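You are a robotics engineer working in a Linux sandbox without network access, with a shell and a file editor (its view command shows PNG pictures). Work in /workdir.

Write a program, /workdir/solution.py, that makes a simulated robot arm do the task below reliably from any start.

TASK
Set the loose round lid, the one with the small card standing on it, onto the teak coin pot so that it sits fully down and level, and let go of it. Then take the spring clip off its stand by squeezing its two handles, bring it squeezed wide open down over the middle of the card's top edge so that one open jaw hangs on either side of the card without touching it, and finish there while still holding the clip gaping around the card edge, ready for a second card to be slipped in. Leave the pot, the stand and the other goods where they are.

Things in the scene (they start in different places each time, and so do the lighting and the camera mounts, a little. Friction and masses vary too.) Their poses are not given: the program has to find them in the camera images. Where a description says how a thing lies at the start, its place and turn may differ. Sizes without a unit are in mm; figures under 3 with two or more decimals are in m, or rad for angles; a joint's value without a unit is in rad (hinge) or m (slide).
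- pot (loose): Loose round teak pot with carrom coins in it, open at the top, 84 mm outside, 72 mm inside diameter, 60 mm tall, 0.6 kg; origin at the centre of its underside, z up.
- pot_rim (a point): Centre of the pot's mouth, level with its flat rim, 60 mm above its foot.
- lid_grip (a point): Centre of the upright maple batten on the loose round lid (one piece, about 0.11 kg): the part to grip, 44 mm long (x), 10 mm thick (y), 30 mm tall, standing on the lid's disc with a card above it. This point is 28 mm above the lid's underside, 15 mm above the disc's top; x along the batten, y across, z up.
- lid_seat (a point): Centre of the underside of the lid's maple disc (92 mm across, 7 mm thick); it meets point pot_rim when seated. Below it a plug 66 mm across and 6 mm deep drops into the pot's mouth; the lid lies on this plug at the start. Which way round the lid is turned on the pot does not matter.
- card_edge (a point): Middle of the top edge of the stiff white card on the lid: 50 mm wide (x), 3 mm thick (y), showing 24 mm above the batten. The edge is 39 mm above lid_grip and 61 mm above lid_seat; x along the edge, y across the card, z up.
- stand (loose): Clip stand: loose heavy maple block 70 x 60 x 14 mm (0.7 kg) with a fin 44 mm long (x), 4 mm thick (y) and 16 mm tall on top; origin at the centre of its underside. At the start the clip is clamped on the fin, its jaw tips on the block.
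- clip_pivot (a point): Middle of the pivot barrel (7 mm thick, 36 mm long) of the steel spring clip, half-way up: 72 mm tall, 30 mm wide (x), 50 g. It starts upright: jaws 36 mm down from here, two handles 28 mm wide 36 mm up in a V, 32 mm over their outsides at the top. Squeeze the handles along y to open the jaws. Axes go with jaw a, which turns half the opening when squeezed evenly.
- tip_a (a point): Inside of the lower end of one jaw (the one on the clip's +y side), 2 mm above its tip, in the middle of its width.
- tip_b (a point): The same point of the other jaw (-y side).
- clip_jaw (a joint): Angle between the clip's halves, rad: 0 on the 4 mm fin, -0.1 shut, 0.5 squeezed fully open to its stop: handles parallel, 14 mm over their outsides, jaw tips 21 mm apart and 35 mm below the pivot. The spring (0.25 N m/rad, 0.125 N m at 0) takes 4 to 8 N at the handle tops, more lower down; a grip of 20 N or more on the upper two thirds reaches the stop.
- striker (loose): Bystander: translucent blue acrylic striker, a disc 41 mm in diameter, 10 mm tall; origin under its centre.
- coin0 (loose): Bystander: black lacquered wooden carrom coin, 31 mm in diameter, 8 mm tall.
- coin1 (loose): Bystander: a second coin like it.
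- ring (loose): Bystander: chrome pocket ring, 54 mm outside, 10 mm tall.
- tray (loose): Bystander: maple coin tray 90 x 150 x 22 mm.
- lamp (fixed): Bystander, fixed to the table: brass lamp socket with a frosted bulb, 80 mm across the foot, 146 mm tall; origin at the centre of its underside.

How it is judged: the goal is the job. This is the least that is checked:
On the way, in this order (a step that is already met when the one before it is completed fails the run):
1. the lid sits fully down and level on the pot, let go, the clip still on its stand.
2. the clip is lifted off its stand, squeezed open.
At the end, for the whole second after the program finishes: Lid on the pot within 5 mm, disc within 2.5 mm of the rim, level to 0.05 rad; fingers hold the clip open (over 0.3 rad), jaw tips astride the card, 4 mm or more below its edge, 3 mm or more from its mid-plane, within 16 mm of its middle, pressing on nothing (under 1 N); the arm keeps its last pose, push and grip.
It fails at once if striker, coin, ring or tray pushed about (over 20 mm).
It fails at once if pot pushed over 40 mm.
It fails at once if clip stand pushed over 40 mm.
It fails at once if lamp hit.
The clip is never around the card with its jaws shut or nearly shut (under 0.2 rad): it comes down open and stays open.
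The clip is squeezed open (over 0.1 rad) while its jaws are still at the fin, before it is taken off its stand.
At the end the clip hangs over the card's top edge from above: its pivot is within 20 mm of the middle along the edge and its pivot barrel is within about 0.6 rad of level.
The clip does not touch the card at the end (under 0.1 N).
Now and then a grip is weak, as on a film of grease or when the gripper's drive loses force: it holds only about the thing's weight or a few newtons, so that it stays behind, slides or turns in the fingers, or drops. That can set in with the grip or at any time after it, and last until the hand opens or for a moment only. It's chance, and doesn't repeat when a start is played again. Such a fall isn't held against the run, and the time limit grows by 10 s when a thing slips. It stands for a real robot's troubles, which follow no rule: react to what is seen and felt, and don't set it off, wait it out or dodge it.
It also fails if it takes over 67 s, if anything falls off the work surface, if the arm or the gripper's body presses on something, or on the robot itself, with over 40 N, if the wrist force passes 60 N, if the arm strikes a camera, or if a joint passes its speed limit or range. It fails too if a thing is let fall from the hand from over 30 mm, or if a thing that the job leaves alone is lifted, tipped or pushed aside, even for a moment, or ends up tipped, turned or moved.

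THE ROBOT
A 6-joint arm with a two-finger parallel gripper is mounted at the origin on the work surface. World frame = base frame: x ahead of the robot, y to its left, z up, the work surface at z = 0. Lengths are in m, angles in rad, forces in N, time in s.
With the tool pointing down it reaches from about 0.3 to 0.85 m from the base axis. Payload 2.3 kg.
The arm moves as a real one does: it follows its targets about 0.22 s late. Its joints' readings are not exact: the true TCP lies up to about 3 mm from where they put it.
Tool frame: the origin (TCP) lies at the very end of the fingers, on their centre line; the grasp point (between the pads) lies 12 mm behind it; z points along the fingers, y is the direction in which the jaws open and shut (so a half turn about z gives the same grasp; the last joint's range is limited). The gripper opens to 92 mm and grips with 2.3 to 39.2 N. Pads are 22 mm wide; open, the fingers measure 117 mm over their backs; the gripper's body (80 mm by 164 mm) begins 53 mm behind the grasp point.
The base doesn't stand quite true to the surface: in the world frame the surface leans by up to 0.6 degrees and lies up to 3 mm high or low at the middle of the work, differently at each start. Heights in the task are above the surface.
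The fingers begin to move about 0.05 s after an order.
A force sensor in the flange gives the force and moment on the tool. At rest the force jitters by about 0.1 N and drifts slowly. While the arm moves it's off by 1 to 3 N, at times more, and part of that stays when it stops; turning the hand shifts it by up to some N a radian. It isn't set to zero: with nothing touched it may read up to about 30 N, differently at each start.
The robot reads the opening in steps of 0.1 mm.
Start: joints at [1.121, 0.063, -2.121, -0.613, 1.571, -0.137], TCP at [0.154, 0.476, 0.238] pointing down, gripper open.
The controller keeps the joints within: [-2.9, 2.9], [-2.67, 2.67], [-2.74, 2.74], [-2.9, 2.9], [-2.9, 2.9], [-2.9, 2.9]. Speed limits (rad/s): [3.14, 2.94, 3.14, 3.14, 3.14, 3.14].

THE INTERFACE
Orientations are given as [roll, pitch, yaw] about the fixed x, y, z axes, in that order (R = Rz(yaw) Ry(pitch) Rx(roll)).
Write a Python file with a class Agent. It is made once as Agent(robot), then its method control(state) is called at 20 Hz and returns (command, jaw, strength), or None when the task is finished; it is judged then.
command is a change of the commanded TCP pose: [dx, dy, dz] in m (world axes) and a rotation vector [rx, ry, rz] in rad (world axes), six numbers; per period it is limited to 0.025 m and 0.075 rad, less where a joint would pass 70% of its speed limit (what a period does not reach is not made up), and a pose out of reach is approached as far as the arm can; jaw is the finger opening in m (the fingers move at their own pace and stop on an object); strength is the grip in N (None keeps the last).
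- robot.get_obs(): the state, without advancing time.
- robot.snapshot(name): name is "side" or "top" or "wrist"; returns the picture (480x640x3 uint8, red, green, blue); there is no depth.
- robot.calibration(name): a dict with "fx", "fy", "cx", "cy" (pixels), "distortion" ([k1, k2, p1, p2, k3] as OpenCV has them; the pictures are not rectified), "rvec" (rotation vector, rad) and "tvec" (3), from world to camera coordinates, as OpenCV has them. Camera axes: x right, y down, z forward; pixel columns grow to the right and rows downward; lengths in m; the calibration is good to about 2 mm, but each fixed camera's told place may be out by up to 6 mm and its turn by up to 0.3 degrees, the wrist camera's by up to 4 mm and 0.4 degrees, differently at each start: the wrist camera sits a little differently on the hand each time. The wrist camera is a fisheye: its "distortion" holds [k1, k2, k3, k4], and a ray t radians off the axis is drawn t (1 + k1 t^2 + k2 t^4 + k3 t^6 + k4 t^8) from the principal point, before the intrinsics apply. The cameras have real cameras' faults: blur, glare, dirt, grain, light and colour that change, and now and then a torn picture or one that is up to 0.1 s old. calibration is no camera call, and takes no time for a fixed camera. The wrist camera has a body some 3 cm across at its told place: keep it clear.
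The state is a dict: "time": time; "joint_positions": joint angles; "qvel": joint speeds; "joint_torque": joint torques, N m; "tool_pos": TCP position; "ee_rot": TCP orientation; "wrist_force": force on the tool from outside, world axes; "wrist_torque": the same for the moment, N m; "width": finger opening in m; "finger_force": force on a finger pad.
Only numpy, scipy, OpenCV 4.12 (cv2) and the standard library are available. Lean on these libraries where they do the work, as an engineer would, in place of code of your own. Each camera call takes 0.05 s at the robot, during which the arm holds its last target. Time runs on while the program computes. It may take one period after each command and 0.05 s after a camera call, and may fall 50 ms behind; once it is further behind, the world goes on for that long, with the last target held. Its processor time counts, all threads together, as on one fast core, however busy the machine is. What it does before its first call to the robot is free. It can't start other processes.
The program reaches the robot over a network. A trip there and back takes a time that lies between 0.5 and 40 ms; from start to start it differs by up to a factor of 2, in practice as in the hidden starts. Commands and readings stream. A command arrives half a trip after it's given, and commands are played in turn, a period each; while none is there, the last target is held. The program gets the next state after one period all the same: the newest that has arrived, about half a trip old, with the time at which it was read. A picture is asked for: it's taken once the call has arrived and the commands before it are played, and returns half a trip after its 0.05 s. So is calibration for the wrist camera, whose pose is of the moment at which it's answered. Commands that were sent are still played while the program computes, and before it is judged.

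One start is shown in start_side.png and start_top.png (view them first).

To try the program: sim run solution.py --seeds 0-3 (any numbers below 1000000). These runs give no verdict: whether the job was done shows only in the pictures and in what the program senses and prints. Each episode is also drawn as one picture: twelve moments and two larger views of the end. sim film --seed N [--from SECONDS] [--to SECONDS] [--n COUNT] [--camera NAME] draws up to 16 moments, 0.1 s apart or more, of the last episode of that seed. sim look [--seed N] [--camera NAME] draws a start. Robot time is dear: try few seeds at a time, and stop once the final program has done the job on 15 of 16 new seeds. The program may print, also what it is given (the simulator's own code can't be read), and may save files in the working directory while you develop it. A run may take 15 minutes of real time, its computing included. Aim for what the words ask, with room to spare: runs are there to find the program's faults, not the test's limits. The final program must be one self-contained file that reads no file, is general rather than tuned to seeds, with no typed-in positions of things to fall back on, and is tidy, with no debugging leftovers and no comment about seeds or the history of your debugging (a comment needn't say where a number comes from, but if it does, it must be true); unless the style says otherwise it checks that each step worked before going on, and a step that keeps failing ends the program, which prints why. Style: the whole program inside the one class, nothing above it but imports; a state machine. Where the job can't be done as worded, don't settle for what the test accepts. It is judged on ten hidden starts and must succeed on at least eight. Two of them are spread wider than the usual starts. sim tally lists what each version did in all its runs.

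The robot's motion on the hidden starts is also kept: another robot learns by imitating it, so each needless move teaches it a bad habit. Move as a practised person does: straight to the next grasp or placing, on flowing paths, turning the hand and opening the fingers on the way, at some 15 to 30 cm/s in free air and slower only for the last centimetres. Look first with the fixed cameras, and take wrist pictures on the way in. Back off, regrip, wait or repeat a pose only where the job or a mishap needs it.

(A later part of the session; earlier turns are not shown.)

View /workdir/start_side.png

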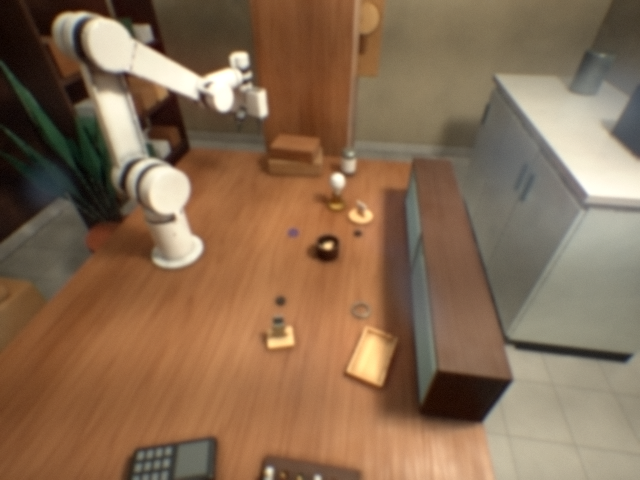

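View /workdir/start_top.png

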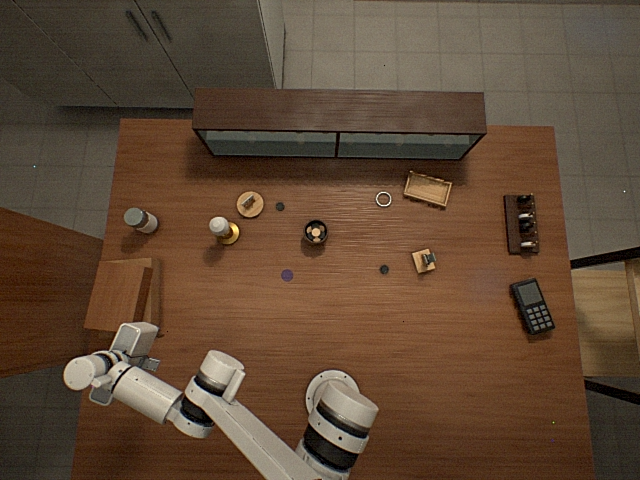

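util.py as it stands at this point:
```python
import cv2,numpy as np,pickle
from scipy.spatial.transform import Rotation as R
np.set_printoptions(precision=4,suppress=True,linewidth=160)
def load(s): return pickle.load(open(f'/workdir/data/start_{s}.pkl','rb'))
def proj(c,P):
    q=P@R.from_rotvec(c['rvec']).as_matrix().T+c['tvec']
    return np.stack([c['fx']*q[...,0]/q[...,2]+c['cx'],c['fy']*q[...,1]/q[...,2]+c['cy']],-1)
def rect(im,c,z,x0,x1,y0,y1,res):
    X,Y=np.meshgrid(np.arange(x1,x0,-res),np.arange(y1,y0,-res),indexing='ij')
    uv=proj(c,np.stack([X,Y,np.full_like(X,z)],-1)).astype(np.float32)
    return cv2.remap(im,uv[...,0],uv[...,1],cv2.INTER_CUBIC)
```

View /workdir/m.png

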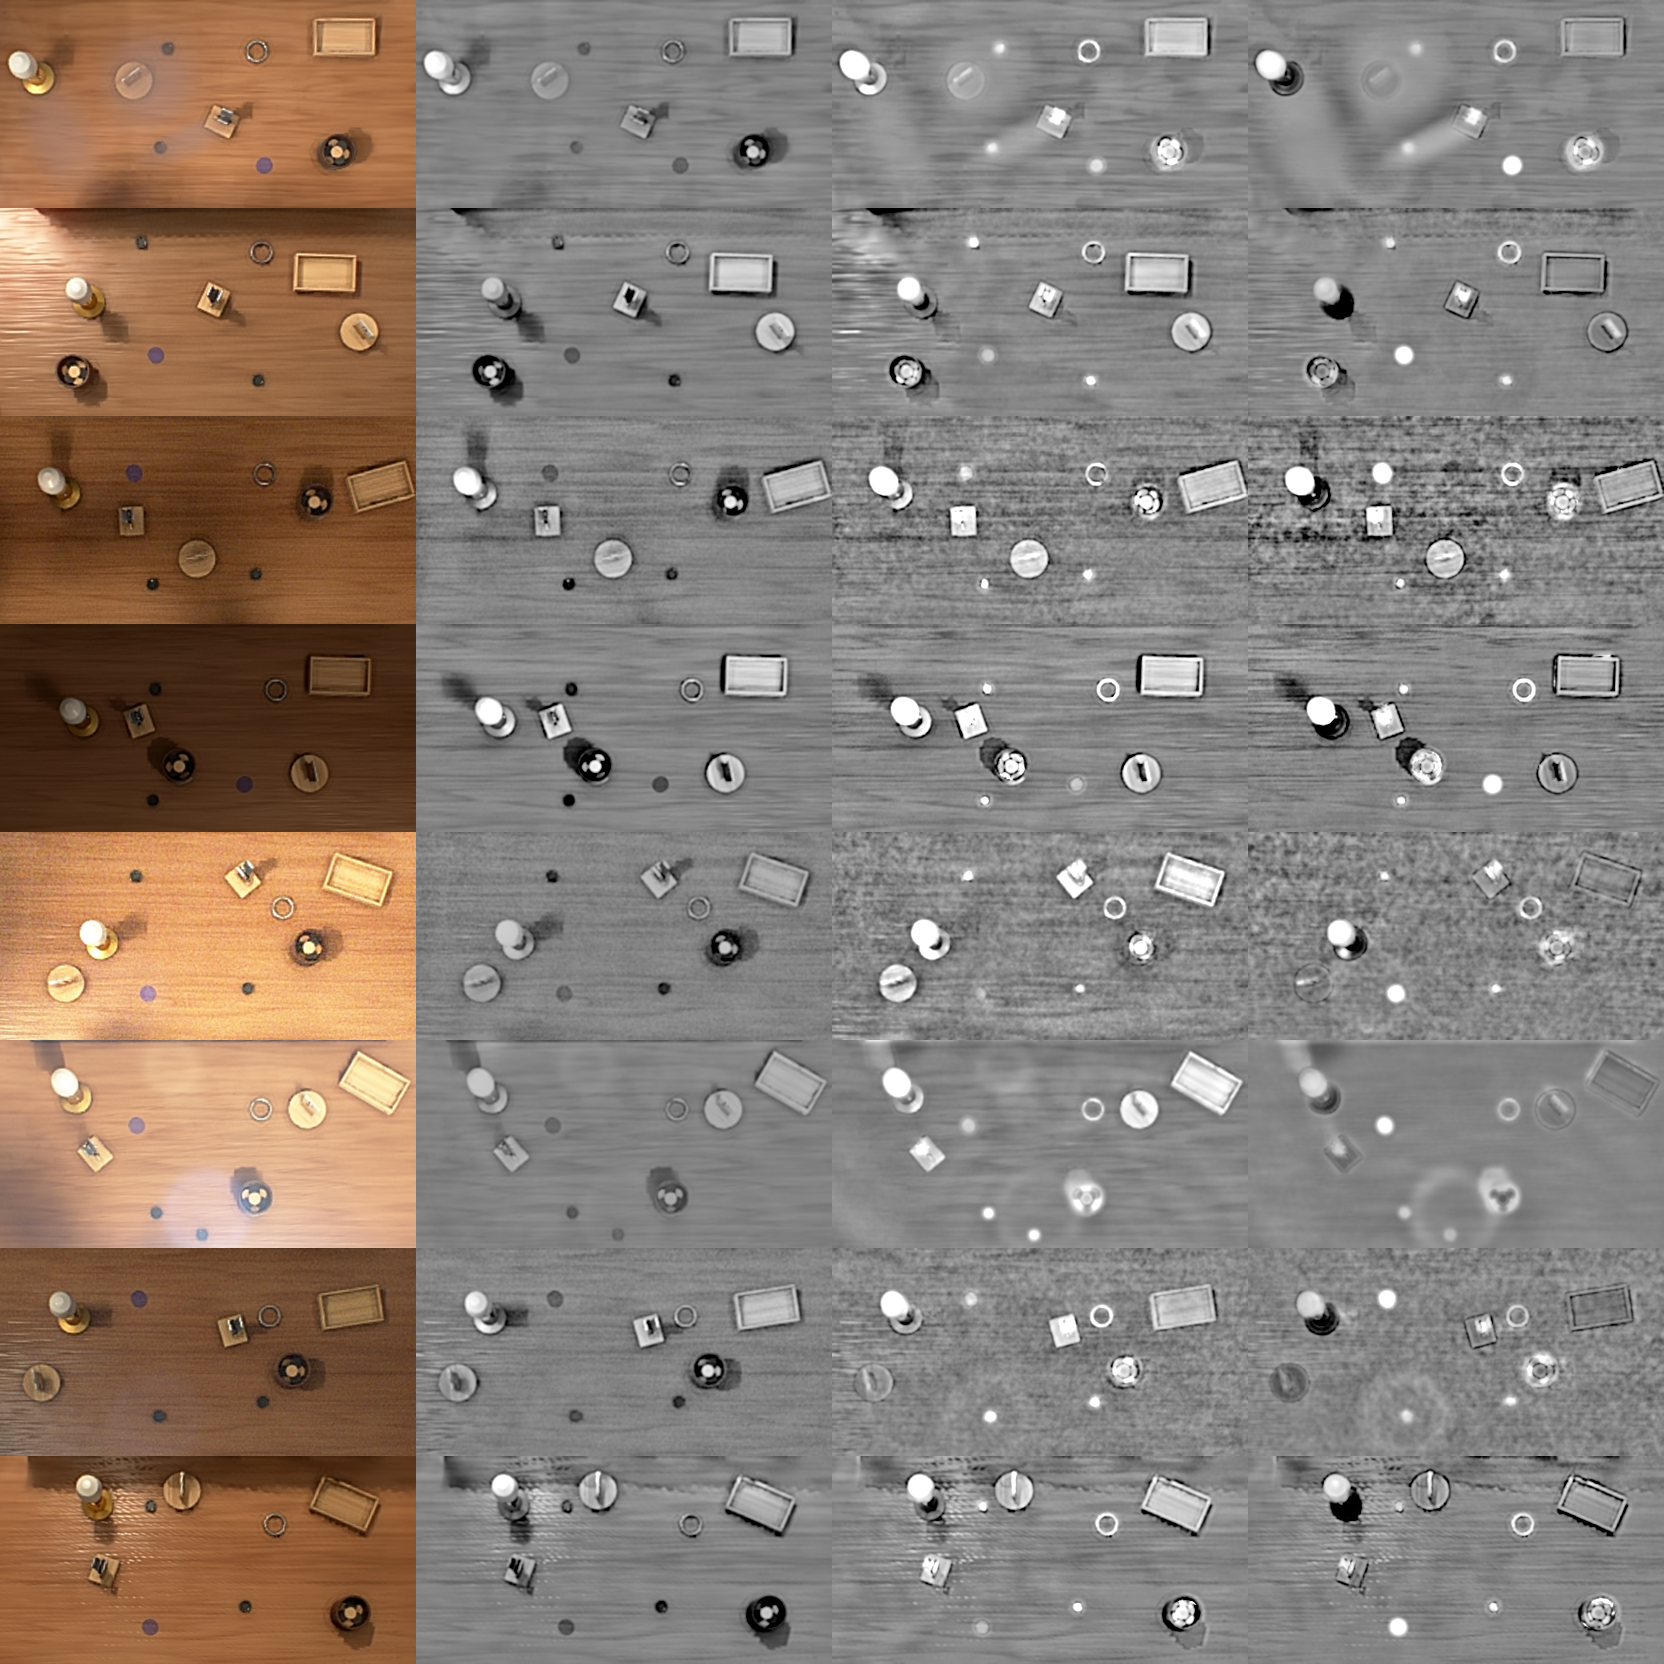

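```bash
cd /workdir; cat > topdet.py <<'E'
from util import *
import time
RES=0.002
def sheet(im,c,z,x0=0.25,x1=0.80,y0=-0.54,y1=0.54):
    X,Y=np.meshgrid(np.arange(x0,x1,RES),np.arange(y0,y1,RES))
    uv=proj(c,np.stack([X,Y,np.full_like(X,z)],-1)).astype(np.float32)
    return cv2.remap(im,uv[...,0],uv[...,1],cv2.INTER_LINEAR,borderMode=cv2.BORDER_REPLICATE),np.array([x0,y0])
def grad(f):
    f=cv2.GaussianBlur(f,(0,0),0.9)
    gx,gy=cv2.Sobel(f,-1,1,0),cv2.Sobel(f,-1,0,1)
    m=np.hypot(gx,gy); e=2*np.median(m)
    m=np.sqrt(m*m+e*e)
    return gx/m,gy/m
def score(g,P,N):
    h=int(np.abs(P).max()/RES)+2
    k=np.zeros((2,2*h+1,2*h+1),np.float32)
    ij=np.round(P/RES).astype(int)+h
    for a in (0,1): np.add.at(k[a],(ij[:,1],ij[:,0]),N[:,a]/len(P))
    return cv2.filter2D(g[0],-1,k[0])+cv2.filter2D(g[1],-1,k[1])
def circ(r,n=120):
    a=np.arange(n)*2*np.pi/n;N=np.c_[np.cos(a),np.sin(a)];return r*N,-N
def box(a,b,yaw):
    t=np.linspace(-.9,.9,25);o=np.ones_like(t)
    P=np.r_[np.c_[a*t,b*o],np.c_[a*t,-b*o],np.c_[a*o,b*t],np.c_[-a*o,b*t]]
    N=np.repeat([[0,-1],[0,1],[-1,0],[1,0]],25,0)
    M=np.array([[np.cos(yaw),np.sin(yaw)],[-np.sin(yaw),np.cos(yaw)]])
    return P@M,N@M
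def peak(S,o,ex=()):
    S=S.copy()
    for p,r in ex: cv2.circle(S,tuple(int(v) for v in (p-o)/RES),int(r/RES),-1,-1)
    _,v,_,ij=cv2.minMaxLoc(S); cv2.circle(S,ij,15,-1,-1)
    return o+np.array(ij)*RES,v,S.max(),ij
def detect(im,c):
    L=np.log(im+6)
    G=np.ascontiguousarray(L[...,1])
    f,o=sheet(G,c,0.013);g=grad(f)
    lid=peak(score(g,*circ(0.046)),o)
    g6=grad(sheet(G,c,0.055)[0])
    f6=sheet(G,c,0.055)[0]
    P,N=circ(0.040)
    pot=peak(score(g6,P,-N),o,[(lid[0],.07)])
    gb=grad(sheet(np.ascontiguousarray(L[...,2]),c,0.118)[0])
    lamp=peak(score(gb,*circ(0.028)),o,[(lid[0],.07),(pot[0],.07)])
    ys=np.arange(0,np.pi,np.pi/24)
    S=np.array([score(g,*box(.035,.03,y)) for y in ys])
    st=peak(S.max(0),o,[(lid[0],.07),(pot[0],.07),(lamp[0],.07)])
    return lid,pot,lamp,st,ys[S[:,st[3][1],st[3][0]].argmax()]
if __name__=='__main__':
  out=[]
  for s in range(24):
    d=load(s);im=np.mean(d['top'],0).astype(np.float32);c=d['top_cal']
    t=time.process_time();r=detect(im,c)
    print(s,*[f'{a[0]} {a[1]:.2f}/{a[2]:.2f}' for a in r[:4]],f'{r[4]:.2f} t={time.process_time()-t:.2f}')
    row=[]
    for a,z in zip(r[:4],(.013,.06,.118,.014)):
        x,y=a[0];v=rect(im,c,z,x-.06,x+.0599,y-.06,y+.0599,.001)[...,::-1];v=np.clip(v*130/v.mean(),0,255).astype(np.uint8).copy();row.append(v)
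    cv2.circle(row[0],(60,60),46,(0,255,0));cv2.circle(row[1],(60,60),42,(0,255,0));cv2.circle(row[2],(60,60),28,(0,255,0))
    for p in box(.035,.03,r[4])[0]: row[3][int(60-p[0]*1e3),int(60-p[1]*1e3)]=(0,255,0)
    out.append(np.hstack(row))
  cv2.imwrite('m.png',np.vstack([np.hstack(out[i:i+3]) for i in range(0,24,3)]))
E
python3 topdet.py
```

View /workdir/m.png

```text
0 [0.6   0.186] 0.94/0.44 [ 0.418 -0.318] 0.78/0.59 [0.612 0.432] 0.87/0.50 [ 0.498 -0.034] 0.90/0.69 1.18 t=0.58
1 [ 0.518 -0.218] 0.99/0.44 [0.4   0.184] 0.84/0.50 [0.616 0.33 ] 0.95/0.58 [0.59  0.106] 0.77/0.71 2.23 t=0.47
2 [0.54  0.264] 0.99/0.46 [ 0.624 -0.114] 0.71/0.61 [0.682 0.298] 0.87/0.57 [ 0.542 -0.262] 0.93/0.66 2.49 t=0.48
3 [ 0.492 -0.376] 0.99/0.41 [0.386 0.322] 0.75/0.55 [0.57  0.304] 0.82/0.53 [ 0.572 -0.014] 0.97/0.72 2.75 t=0.47
4 [0.538 0.126] 0.98/0.44 [ 0.592 -0.004] 0.74/0.67 [0.584 0.35 ] 0.95/0.58 [ 0.512 -0.168] 0.92/0.71 1.83 t=0.48
5 [ 0.678 -0.002] 0.99/0.45 [ 0.47  -0.202] 0.88/0.65 [0.576 0.446] 0.90/0.50 [0.41  0.346] 0.89/0.69 0.26 t=0.50
6 [0.444 0.028] 0.98/0.36 [ 0.578 -0.262] 0.66/0.54 [0.608 0.36 ] 0.90/0.59 [0.538 0.194] 0.97/0.65 0.00 t=0.49
7 [0.48 0.18] 0.98/0.41 [ 0.4   -0.348] 0.60/0.58 [0.536 0.37 ] 0.92/0.55 [0.602 0.072] 0.88/0.65 0.79 t=0.45
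8 [ 0.428 -0.254] 0.99/0.47 [0.44 0.07] 0.83/0.68 [0.558 0.314] 0.96/0.54 [0.558 0.174] 0.98/0.71 0.39 t=0.48
9 [0.422 0.358] 0.95/0.47 [ 0.51  -0.248] 0.82/0.54 [0.524 0.266] 0.92/0.56 [ 0.68  -0.084] 0.81/0.60 0.79 t=0.47
10 [0.594 0.286] 0.99/0.48 [ 0.44 -0.22] 0.88/0.62 [0.562 0.398] 0.93/0.49 [ 0.562 -0.04 ] 0.96/0.70 0.52 t=0.46
11 [ 0.628 -0.248] 0.99/0.52 [ 0.4   -0.116] 0.72/0.64 [0.656 0.33 ] 0.97/0.63 [0.518 0.284] 0.89/0.69 0.65 t=0.48
12 [0.56  0.174] 0.99/0.50 [ 0.482 -0.112] 0.78/0.56 [0.6   0.338] 0.92/0.77 [0.432 0.142] 0.97/0.66 0.26 t=0.49
13 [0.464 0.416] 0.95/0.45 [ 0.494 -0.202] 0.66/0.65 [0.632 0.342] 0.90/0.54 [ 0.594 -0.06 ] 0.98/0.62 0.26 t=0.47
14 [ 0.554 -0.256] 0.97/0.54 [0.424 0.158] 0.72/0.65 [0.596 0.374] 0.88/0.69 [ 0.694 -0.08 ] 0.93/0.75 1.18 t=0.48
15 [ 0.558 -0.182] 0.98/0.46 [0.672 0.012] 0.59/0.58 [0.54  0.324] 0.94/0.88 [0.58  0.182] 0.76/0.69 1.83 t=0.48
16 [0.54  0.202] 0.97/0.47 [ 0.356 -0.292] 0.74/0.54 [0.6  0.42] 0.92/0.47 [0.64  0.028] 0.94/0.66 2.62 t=0.47
17 [ 0.502 -0.24 ] 0.99/0.55 [0.504 0.198] 0.54/0.50 [0.53  0.328] 0.94/0.57 [ 0.638 -0.266] 0.67/0.66 3.01 t=0.47
18 [ 0.386 -0.224] 0.96/0.40 [ 0.514 -0.012] 0.92/0.48 [0.496 0.426] 0.95/0.55 [0.572 0.294] 0.76/0.70 0.79 t=0.47
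19 [ 0.514 -0.216] 0.93/0.50 [0.458 0.198] 0.82/0.50 [0.662 0.286] 0.94/0.51 [0.446 0.072] 0.93/0.65 2.75 t=0.47
20 [ 0.446 -0.374] 0.98/0.44 [ 0.5   -0.046] 0.86/0.64 [0.596 0.392] 0.96/0.75 [0.57 0.13] 0.97/0.69 2.88 t=0.46
21 [0.714 0.066] 0.97/0.54 [ 0.41 -0.35] 0.80/0.54 [0.69 0.28] 0.94/0.54 [0.516 0.264] 0.78/0.70 2.88 t=0.46
22 [0.59  0.076] 0.99/0.49 [ 0.432 -0.256] 0.73/0.59 [0.604 0.414] 0.88/0.61 [0.468 0.38 ] 0.89/0.68 2.36 t=0.48
23 [0.48 0.24] 0.99/0.66 [ 0.694 -0.036] 0.80/0.69 [0.58  0.352] 0.93/0.75 [ 0.414 -0.236] 0.97/0.73 1.96 t=0.48
```

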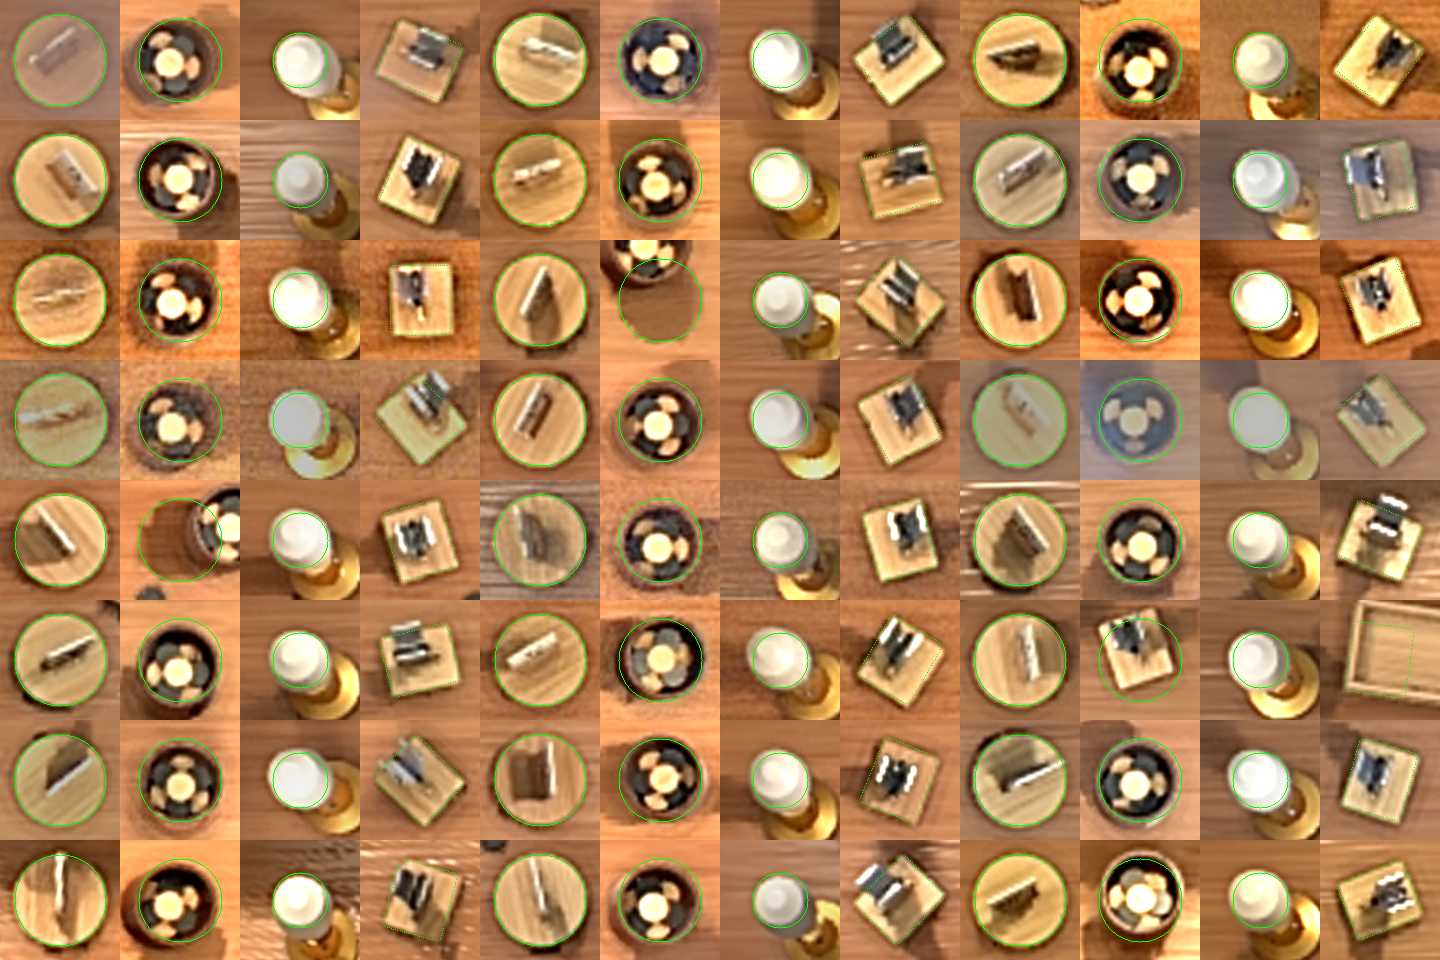

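```bash
cd /workdir; cat > probe1.py <<'E'
import numpy as np, cv2, pickle, time, os
from scipy.spatial.transform import Rotation as R
T={0:[(.6,.186),(.418,-.318),(.498,-.034,1.18)],8:[(.428,-.254),(.44,.07),(.558,.174,.39)],9:[(.422,.358),(.51,-.248),(.68,-.084,.79)]}
SEED=int(open('/workdir/seed.txt').read())
class Agent:
    def __init__(s, robot):
        s.r=robot; s.g=None; s.log=[]; s.pics=[]
    def snap(s,tag):
        t0=s.st['time'];im=s.r.snapshot('wrist');o1=s.r.get_obs();c=s.r.calibration('wrist');o2=s.r.get_obs()
        s.pics.append(dict(tag=tag,im=im,cal=c,o0=s.st,o1=o1,o2=o2)); print(tag,t0,o1['time'],o2['time'])
    def move(s,p,yaw,T,snaps=()):
        p0,y0=s.p.copy(),s.y;n=int(T*20)
        for i in range(1,n+1):
            u=i/n;u=u*u*(3-2*u);q=p0+(np.array(p)-p0)*u;y=y0+(yaw-y0)*u
            c=np.r_[q-s.p,0,0,y-s.y];s.p,s.y=q,y
            yield c
            if i in snaps: s.snap('mov')
        for i in range(10): yield np.zeros(6)
        print('err',s.st['tool_pos']-s.p,s.st['ee_rot'],s.st['joint_positions'])
    def run(s):
        s.p=s.st['tool_pos'].copy();s.y=s.st['ee_rot'][2]
        lid,pot,st=T[SEED]
        s.jaw=.045
        yield from s.move([*lid,.19],0,3,(40,46,52)); s.snap('lid')
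        yield from s.move([*lid,.10],0,1); s.snap('lid')
        yield from s.move([st[0],st[1],.18],st[2],2.5); s.snap('st')
        s.jaw=.06
        yield from s.move([st[0],st[1],.12],st[2],.8); s.snap('st')
        yield from s.move([pot[0]-.07,pot[1],.13],0,2.5); s.snap('pot')
        pickle.dump((s.log,s.pics),open(f'/workdir/data/p1_{SEED}.pkl','wb'))
    def control(s, st):
        s.st=st
        if s.g is None: s.g=s.run()
        c=next(s.g,None)
        if c is None: return None
        s.log.append((st,s.p.copy(),s.y))
        return c,s.jaw,20
E
for s in 0 8 9; do echo $s > seed.txt; sim run probe1.py --seeds $s; done; python3 -c "
from util import *
rows=[]
for s in (0,8,9):
  l,p=pickle.load(open(f'data/p1_{s}.pkl','rb'))
  rows.append(np.hstack([p[i]['im'][:380,...,::-1] for i in (4,6,7)]))
cv2.imwrite('m.png',np.vstack(rows))
"
```

View /workdir/m.png

```text
seed 0: ran (14.16 s)
  peaks (forces smoothed over 0.04 s; joint_speed as a share of its limit): {'wrist_N': 0.6, 'joint_speed': 0.3}
  printed:
    mov 2.0 2.0667 2.075
    mov 2.375 2.4333 2.4417
    mov 2.7417 2.8 2.8083
    err [-0.00018191  0.00039925  0.00045815] [-3.14154468e+00 -2.47730909e-04  5.97684239e-04] [ 0.19234483  0.45400067 -1.77547249 -0.65892916  1.57079621  0.19174714]
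    lid 3.7083 3.775 3.7833
    err [0.00041721 0.00019023 0.00121935] [-3.14132901e+00 -1.35821997e-03 -5.85662748e-05] [ 0.1918333   0.63177023 -1.84494712 -0.90730459  1.5707961   0.19189168]
    lid 5.2833 5.3417 5.35
    err [1.49037838e-04 3.89801193e-04 1.60918828e-07] [-3.14145100e+00  1.11182411e-05  1.17983751e+00] [-0.20460174  0.18933014 -2.21519016 -0.83358271  1.57081165 -1.38443926]
    st 8.35 8.4083 8.4167
    err [3.97712137e-04 7.82591698e-05 1.15358073e-03] [ 3.14001509e+00 -2.93042161e-04  1.17993538e+00] [-0.20510772  0.35733094 -2.27662694 -1.06476609  1.57079297 -1.38504287]
    st 9.7167 9.7833 9.7917
    err [0.000225   0.00046255 0.0001816 ] [3.14157270e+00 1.45161716e-04 8.51829111e-04] [-0.884719    0.27594786 -2.35742437 -1.06249949  1.5706713  -0.88557083]
    pot 12.7917 12.85 12.8583
seed 0 drawn, picture: /workdir/pics/film_25_0.png
1 run
seed 8: ran (14.16 s)
  peaks (forces smoothed over 0.04 s; joint_speed as a share of its limit): {'wrist_N': 0.86, 'joint_speed': 0.39}
  printed:
    mov 2.0 2.0667 2.075
    mov 2.375 2.4333 2.4417
    mov 2.7417 2.8 2.8083
    err [5.40920913e-05 6.21229153e-04 9.19514224e-04] [ 3.14100072e+00 -7.64219376e-04  7.14554686e-04] [-0.67221423  0.15797358 -2.20686113 -0.79500494  1.57080976 -0.67292855]
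    lid 3.7083 3.775 3.7833
    err [ 0.00041801 -0.00010303  0.00151465] [ 3.14049837e+00 -1.38457818e-03 -7.28553324e-05] [-0.67290058  0.41823923 -2.29359313 -1.14280082  1.5708034  -0.67282696]
    lid 5.2833 5.3417 5.35
    err [-7.97268179e-05 -3.17197987e-04  4.15405503e-04] [3.14153781e+00 2.44622573e-04 3.89332600e-01] [ 0.18468029  0.37687466 -1.94028399 -0.74613395  1.57069291 -0.20465231]
    st 8.35 8.4083 8.4167
    err [0.00042583 0.00022687 0.0014222 ] [ 3.14126558e+00 -1.35694482e-03  3.89985652e-01] [ 0.18541872  0.50773182 -1.99126721 -0.92959779  1.57075173 -0.20456674]
    st 9.7167 9.7833 9.7917
    err [0.00024402 0.0002741  0.00032702] [-3.14157227e+00  3.77060240e-04  2.76202453e-04] [ 0.00531595  0.07986928 -2.64093312 -1.14962912  1.57081861  0.00503975]
    pot 12.7917 12.85 12.8583
seed 8 drawn, picture: /workdir/pics/film_26_8.png
1 run
seed 9: stopped at 6.56 s: the force at the wrist passed 60 N (6.56 s)
  peaks (forces smoothed over 0.04 s; joint_speed as a share of its limit): {'wrist_N': 62.43, 'joint_speed': 0.32}
  printed:
    mov 2.0 2.0667 2.075
    mov 2.375 2.4417 2.45
    mov 2.75 2.8167 2.825
    err [6.78122743e-05 5.27300189e-04 6.79470211e-04] [-3.14152176e+00 -1.31623553e-04  4.63723845e-04] [ 0.58053548  0.28883182 -2.02987978 -0.74806422  1.57078348  0.58007175]
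    lid 3.725 3.7917 3.8
    err [0.00055662 0.00063042 0.00159489] [-3.14058263e+00 -1.30679528e-03 -7.34216624e-05] [ 0.58014812  0.50597866 -2.10758601 -1.04441497  1.57092466  0.58022099]
    lid 5.3 5.3667 5.375
seed 9 drawn, picture: /workdir/pics/film_27_9.png
1 run
Traceback (most recent call last):
  File "<string>", line 5, in <module>
    l,p=pickle.load(open(f'data/p1_{s}.pkl','rb'))
                    ~~~~^^^^^^^^^^^^^^^^^^^^^^^^^
FileNotFoundError: [Errno 2] No such file or directory: 'data/p1_9.pkl'
```

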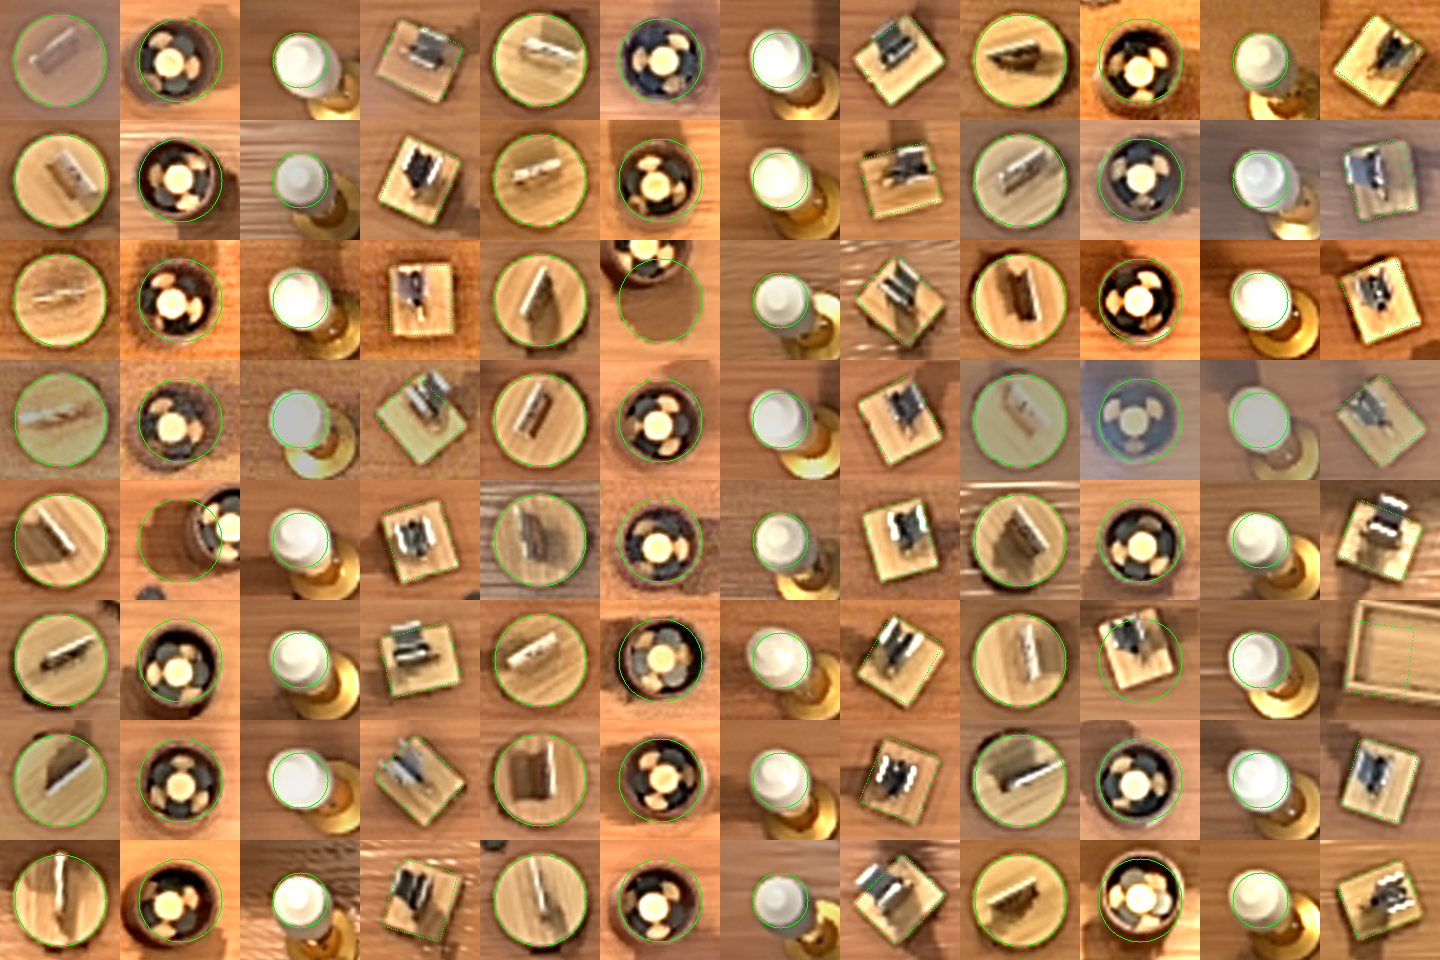

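```bash
cd /workdir; python3 -c "
from util import *
rows=[]
for s in (0,8):
  l,p=pickle.load(open(f'data/p1_{s}.pkl','rb'))
  rows.append(np.hstack([cv2.resize(p[i]['im'][80:380,170:470,::-1],None,fx=2,fy=2,interpolation=cv2.INTER_CUBIC) for i in (4,6,7)]))
cv2.imwrite('m.png',np.vstack(rows))
"
```

View /workdir/m.png

View /workdir/pics/film_27_9.png

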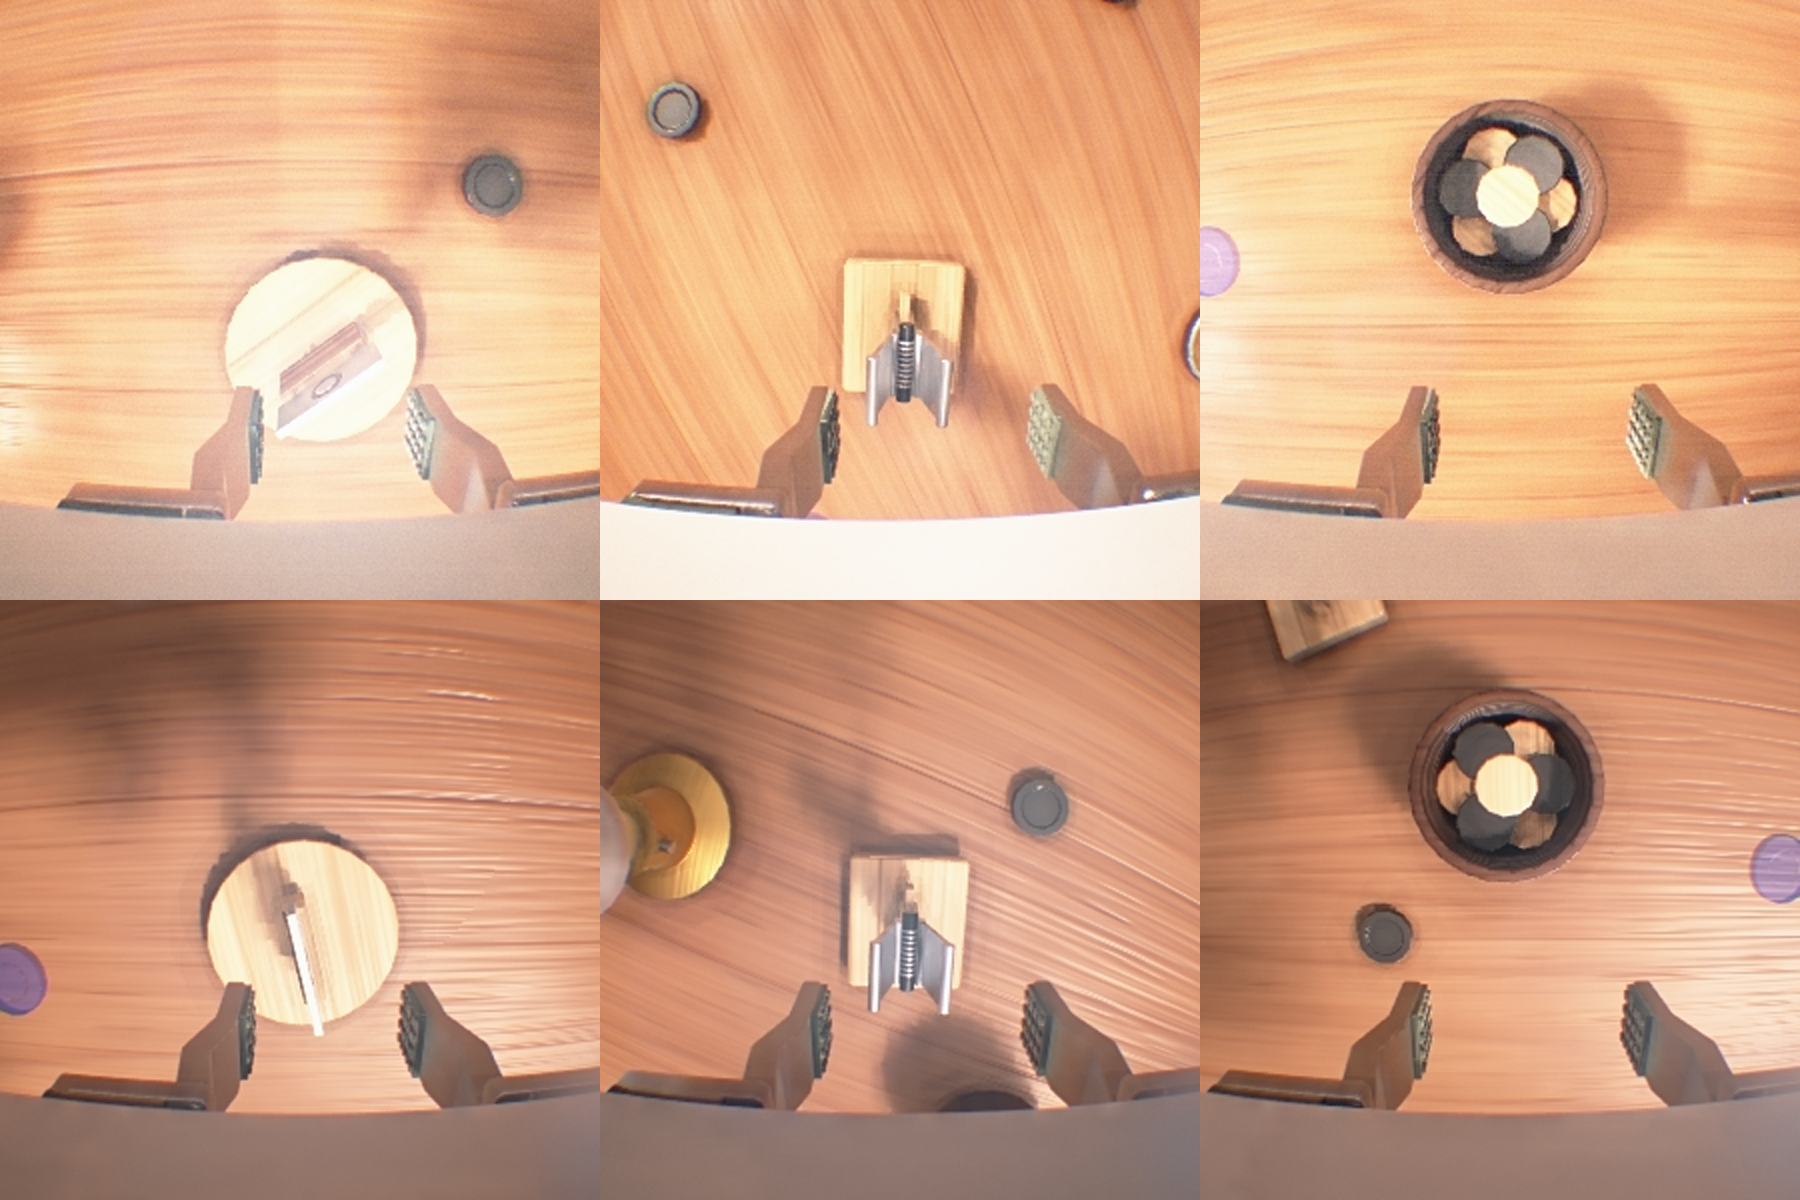

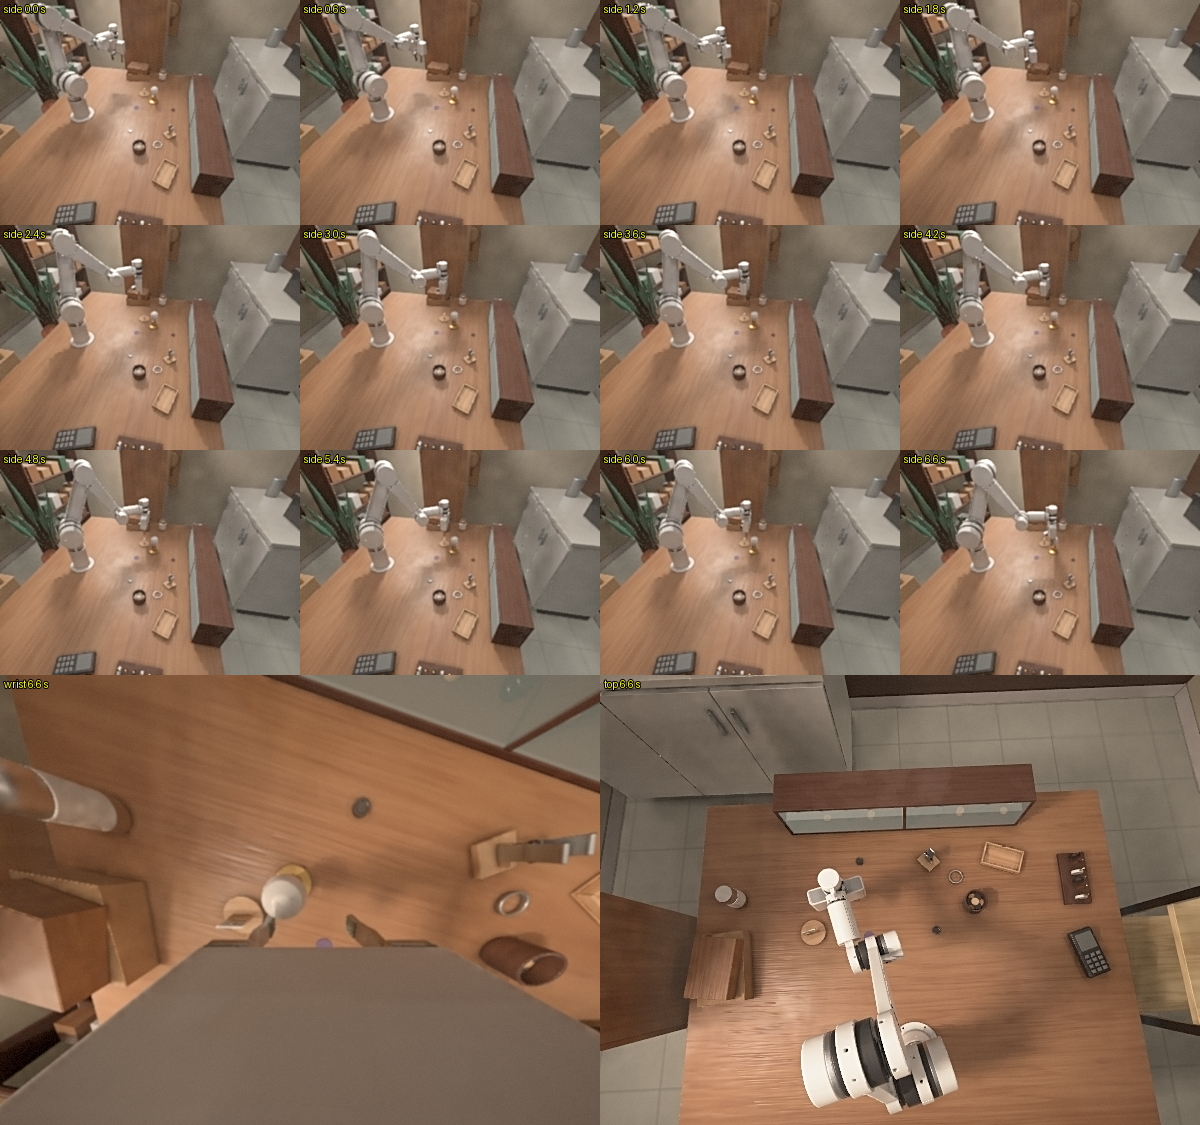

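```bash
cd /workdir; cat > fit0.py <<'E'
from util import *
from scipy.optimize import least_squares
from scipy.ndimage import map_coordinates
def wproj(c,P):
    K=np.array([[c['fx'],0,c['cx']],[0,c['fy'],c['cy']],[0,0,1]])
    return cv2.fisheye.projectPoints(P.reshape(1,-1,3),np.array(c['rvec']),np.array(c['tvec']),K,np.array(c['distortion']))[0][0]
def fit(im,c,p,r,sign,ch=1,ws=(14,5,2.5)):
    f=cv2.GaussianBlur(im[...,ch].astype(np.float32),(0,0),0.7)
    a=np.linspace(0,2*np.pi,90,endpoint=False);N=np.c_[np.cos(a),np.sin(a),0*a];p=np.array(p,float)
    for w in ws:
        uv=wproj(c,p+r*N);n=wproj(c,p+(r+.001)*N)-uv;n/=np.linalg.norm(n,axis=1)[:,None]
        t=np.arange(-w,w+.01,.25);q=uv[:,None]+t[None,:,None]*n[:,None]
        v=map_coordinates(f,[q[...,1],q[...,0]],order=3,prefilter=False)
        g=sign*np.gradient(v,axis=1);k=g.argmax(1);e=uv+t[k,None]*n
        res=least_squares(lambda x:((wproj(c,x+r*N)-e)*n).sum(1),p,loss='cauchy',f_scale=w/8,x_scale=.001);p=res.x
    return p,np.median(np.abs(res.fun)),(np.abs(res.fun)<.7).mean()
T={0:[(.6,.186),(.418,-.318),(.498,-.034,1.18)],8:[(.428,-.254),(.44,.07),(.558,.174,.39)]}
for s in (0,8):
    l,P=pickle.load(open(f'data/p1_{s}.pkl','rb'))
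    for p in P[:5]:
        print(s,p['o1']['time'],'v',(p['o1']['tool_pos']-p['o0']['tool_pos'])/(p['o1']['time']-p['o0']['time']),*[fit(p['im'],p['cal'],[*T[s][0],.013],.046,-1,ch) for ch in (1,)])
    p=P[7]
    for ch in range(3):
      print(fit(p['im'],p['cal'],[*T[s][1],.06],.042,1,ch),fit(p['im'],p['cal'],[*T[s][1],.06],.036,1,ch,(4,2.5)))
for st,p,y in l[68:102]: print(round(st['time'],3),st['tool_pos'],p,st['wrist_force'],st['wrist_torque'],st['width'])
E
python3 fit0.py
```

```text
0 2.0667 v [ 0.2113 -0.1381 -0.0233] (array([0.5974, 0.1722, 0.0169]), np.float64(0.4449511325626532), np.float64(0.7888888888888889))
0 2.4333 v [ 0.1766 -0.1072 -0.015 ] (array([0.5974, 0.1767, 0.0169]), np.float64(0.22239057480156932), np.float64(0.9444444444444444))
0 2.8 v [ 0.1348 -0.0819 -0.0083] (array([0.5963, 0.1801, 0.0189]), np.float64(0.23298630108617224), np.float64(0.9888888888888889))
0 3.775 v [ 0.0011 -0.0009 -0.0013] (array([0.5885, 0.1852, 0.0162]), np.float64(0.01701394524817681), np.float64(1.0))
0 5.3417 v [-0.0019 -0.0003 -0.0054] (array([0.5888, 0.185 , 0.0159]), np.float64(0.22809560920120261), np.float64(0.9111111111111111))
(array([ 0.4125, -0.3152,  0.0464]), np.float64(0.7200173429256971), np.float64(0.5)) (array([ 0.4152, -0.3158,  0.0656]), np.float64(0.848124488558915), np.float64(0.4222222222222222))
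(array([ 0.4127, -0.3148,  0.0461]), np.float64(0.7265614920076178), np.float64(0.4888888888888889)) (array([ 0.4158, -0.316 ,  0.0618]), np.float64(1.0860157749221233), np.float64(0.36666666666666664))
(array([ 0.4127, -0.3148,  0.046 ]), np.float64(0.7264048662791427), np.float64(0.4888888888888889)) (array([ 0.4158, -0.3161,  0.0614]), np.float64(1.0513397205019488), np.float64(0.3888888888888889))
8 2.0667 v [ 0.127  -0.3444 -0.0225] (array([ 0.4218, -0.2715,  0.0109]), np.float64(0.41373639599714196), np.float64(0.6888888888888889))
8 2.4333 v [ 0.1072 -0.2771 -0.0143] (array([ 0.4253, -0.2646,  0.0141]), np.float64(0.2490942220382483), np.float64(0.9333333333333333))
8 2.8 v [ 0.0822 -0.211  -0.0093] (array([ 0.429 , -0.2674,  0.014 ]), np.float64(0.2451646007821915), np.float64(1.0))
8 3.775 v [ 0.0004 -0.0017 -0.0024] (array([ 0.4238, -0.2469,  0.0125]), np.float64(0.004123166248587038), np.float64(1.0))
8 5.3417 v [-0.0017  0.0016 -0.0054] (array([ 0.4243, -0.2466,  0.0125]), np.float64(0.04351511643560371), np.float64(0.9333333333333333))
(array([0.4397, 0.0789, 0.0457]), np.float64(0.8610559347124132), np.float64(0.4666666666666667)) (array([0.4384, 0.0707, 0.0589]), np.float64(0.9541424593510235), np.float64(0.4111111111111111))
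(array([0.4384, 0.0793, 0.0447]), np.float64(0.8267931437794305), np.float64(0.4888888888888889)) (array([0.4383, 0.0707, 0.0592]), np.float64(0.8697551266842264), np.float64(0.4444444444444444))
(array([0.4383, 0.0794, 0.0438]), np.float64(0.7343064782941047), np.float64(0.4777777777777778)) (array([0.4382, 0.0706, 0.0585]), np.float64(0.7967600714653618), np.float64(0.4666666666666667))
3.608 [ 0.4279 -0.2531  0.191 ] [ 0.428 -0.254  0.19 ] [-2.9948  8.4592  9.599 ] [ 0.0778  0.1287 -0.0824] 0.045036
3.658 [ 0.428  -0.2532  0.191 ] [ 0.428 -0.254  0.19 ] [-2.8095  8.2914  9.6197] [ 0.0885  0.1274 -0.07  ] 0.045036
3.708 [ 0.4281 -0.2534  0.1909] [ 0.428  -0.254   0.1893] [-2.7259  8.5117  9.6561] [ 0.0833  0.1304 -0.0775] 0.045036
3.833 [ 0.4281 -0.2536  0.1906] [ 0.428  -0.254   0.1875] [-2.6496  8.672   9.8621] [ 0.1014  0.135  -0.0918] 0.045036
3.883 [ 0.4281 -0.2536  0.1905] [ 0.428  -0.254   0.1845] [-2.8077  8.1     9.7373] [ 0.0962  0.1324 -0.092 ] 0.045036
3.933 [ 0.428  -0.2536  0.1903] [ 0.428  -0.254   0.1806] [-2.5337  8.5208  9.6609] [ 0.088   0.1237 -0.0854] 0.045036
3.983 [ 0.4281 -0.2537  0.1899] [ 0.428  -0.254   0.1759] [-2.6986  8.7503  9.4463] [ 0.1103  0.1442 -0.0935] 0.045036
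4.033 [ 0.4286 -0.2542  0.1896] [ 0.428  -0.254   0.1706] [-3.0651  8.7069 10.0227] [ 0.0885  0.1295 -0.0968] 0.045036
4.083 [ 0.4292 -0.2546  0.1885] [ 0.428  -0.254   0.1646] [-3.1321  8.5919 10.1428] [ 0.0991  0.1178 -0.0929] 0.045036
4.133 [ 0.4293 -0.2547  0.1858] [ 0.428  -0.254   0.1583] [-3.0305  8.4153  9.801 ] [ 0.0936  0.1388 -0.0959] 0.045036
4.183 [ 0.4291 -0.2545  0.1819] [ 0.428  -0.254   0.1517] [-2.7552  8.2616  9.9902] [ 0.0832  0.1273 -0.094 ] 0.045036
4.233 [ 0.4287 -0.2543  0.1769] [ 0.428 -0.254  0.145] [-3.4505  8.3634  9.831 ] [ 0.0971  0.1414 -0.0889] 0.045036
4.283 [ 0.4285 -0.2541  0.1715] [ 0.428  -0.254   0.1383] [-2.0829  8.5423  9.6633] [ 0.1167  0.1517 -0.0915] 0.045036
4.333 [ 0.4284 -0.254   0.1658] [ 0.428  -0.254   0.1317] [-2.4678  8.4703  9.195 ] [ 0.099   0.1318 -0.0916] 0.045036
4.383 [ 0.4284 -0.254   0.1597] [ 0.428  -0.254   0.1254] [-3.1163  9.1617  9.8622] [ 0.0827  0.1288 -0.0891] 0.045036
4.433 [ 0.4284 -0.254   0.1534] [ 0.428  -0.254   0.1194] [-2.4957  7.6558  9.9772] [ 0.1105  0.1381 -0.0853] 0.045036
4.483 [ 0.4283 -0.254   0.1469] [ 0.428  -0.254   0.1141] [-2.8427  7.6552  9.7983] [ 0.0961  0.1322 -0.084 ] 0.045036
4.533 [ 0.4282 -0.2539  0.1403] [ 0.428  -0.254   0.1094] [-3.1209  8.6568 10.1965] [ 0.1036  0.1306 -0.0934] 0.045036
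4.583 [ 0.4281 -0.2538  0.1337] [ 0.428  -0.254   0.1055] [-2.6454  8.0907 10.4342] [ 0.0975  0.1431 -0.0842] 0.045036
4.633 [ 0.428  -0.2537  0.1274] [ 0.428  -0.254   0.1025] [-2.4955  8.4124 10.0839] [ 0.1048  0.1305 -0.0797] 0.045036
4.683 [ 0.4278 -0.2536  0.1214] [ 0.428  -0.254   0.1007] [-2.6484  8.6296  9.8284] [ 0.1026  0.1292 -0.0907] 0.045036
4.733 [ 0.4277 -0.2535  0.1159] [ 0.428 -0.254  0.1  ] [-2.47    8.1971  9.1163] [ 0.0975  0.1346 -0.0876] 0.045036
4.783 [ 0.4275 -0.2534  0.111 ] [ 0.428 -0.254  0.1  ] [-2.6183  8.5787  9.1218] [ 0.0955  0.1347 -0.0854] 0.045036
4.833 [ 0.4274 -0.2533  0.1069] [ 0.428 -0.254  0.1  ] [-2.3288  8.8899  9.7862] [ 0.0933  0.1286 -0.0963] 0.045036
4.883 [ 0.4273 -0.2532  0.1039] [ 0.428 -0.254  0.1  ] [-2.4515  7.9656  9.7867] [ 0.1102  0.1448 -0.0807] 0.045036
4.933 [ 0.4273 -0.2532  0.102 ] [ 0.428 -0.254  0.1  ] [-2.8014  8.3007 10.1669] [ 0.1035  0.1519 -0.0867] 0.045036
4.983 [ 0.4275 -0.2534  0.1012] [ 0.428 -0.254  0.1  ] [-3.119   8.2366 10.2049] [ 0.0937  0.1354 -0.0996] 0.045036
5.033 [ 0.4279 -0.2537  0.1012] [ 0.428 -0.254  0.1  ] [-3.119   8.5985 10.1333] [ 0.1092  0.136  -0.0763] 0.045036
5.083 [ 0.4282 -0.2539  0.1015] [ 0.428 -0.254  0.1  ] [-3.0109  8.3416 10.0799] [ 0.0994  0.1304 -0.0959] 0.045036
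5.133 [ 0.4284 -0.2541  0.1018] [ 0.428 -0.254  0.1  ] [-2.8082  8.3373 10.0704] [ 0.1027  0.1432 -0.0883] 0.045036
5.183 [ 0.4285 -0.2542  0.1019] [ 0.428 -0.254  0.1  ] [-2.8097  8.2519 10.1017] [ 0.1057  0.135  -0.0959] 0.045036
5.233 [ 0.4285 -0.2542  0.1017] [ 0.428 -0.254  0.1  ] [-2.8125  8.1708  9.7772] [ 0.1153  0.1319 -0.0768] 0.045036
5.283 [ 0.4284 -0.2541  0.1015] [ 0.4282 -0.2535  0.1001] [-2.6813  8.443   9.7446] [ 0.1071  0.1337 -0.0913] 0.045036
5.4 [ 0.4282 -0.2539  0.1009] [ 0.4286 -0.252   0.1004] [-2.97    7.9713  9.9793] [ 0.0921  0.1467 -0.0827] 0.045036
```

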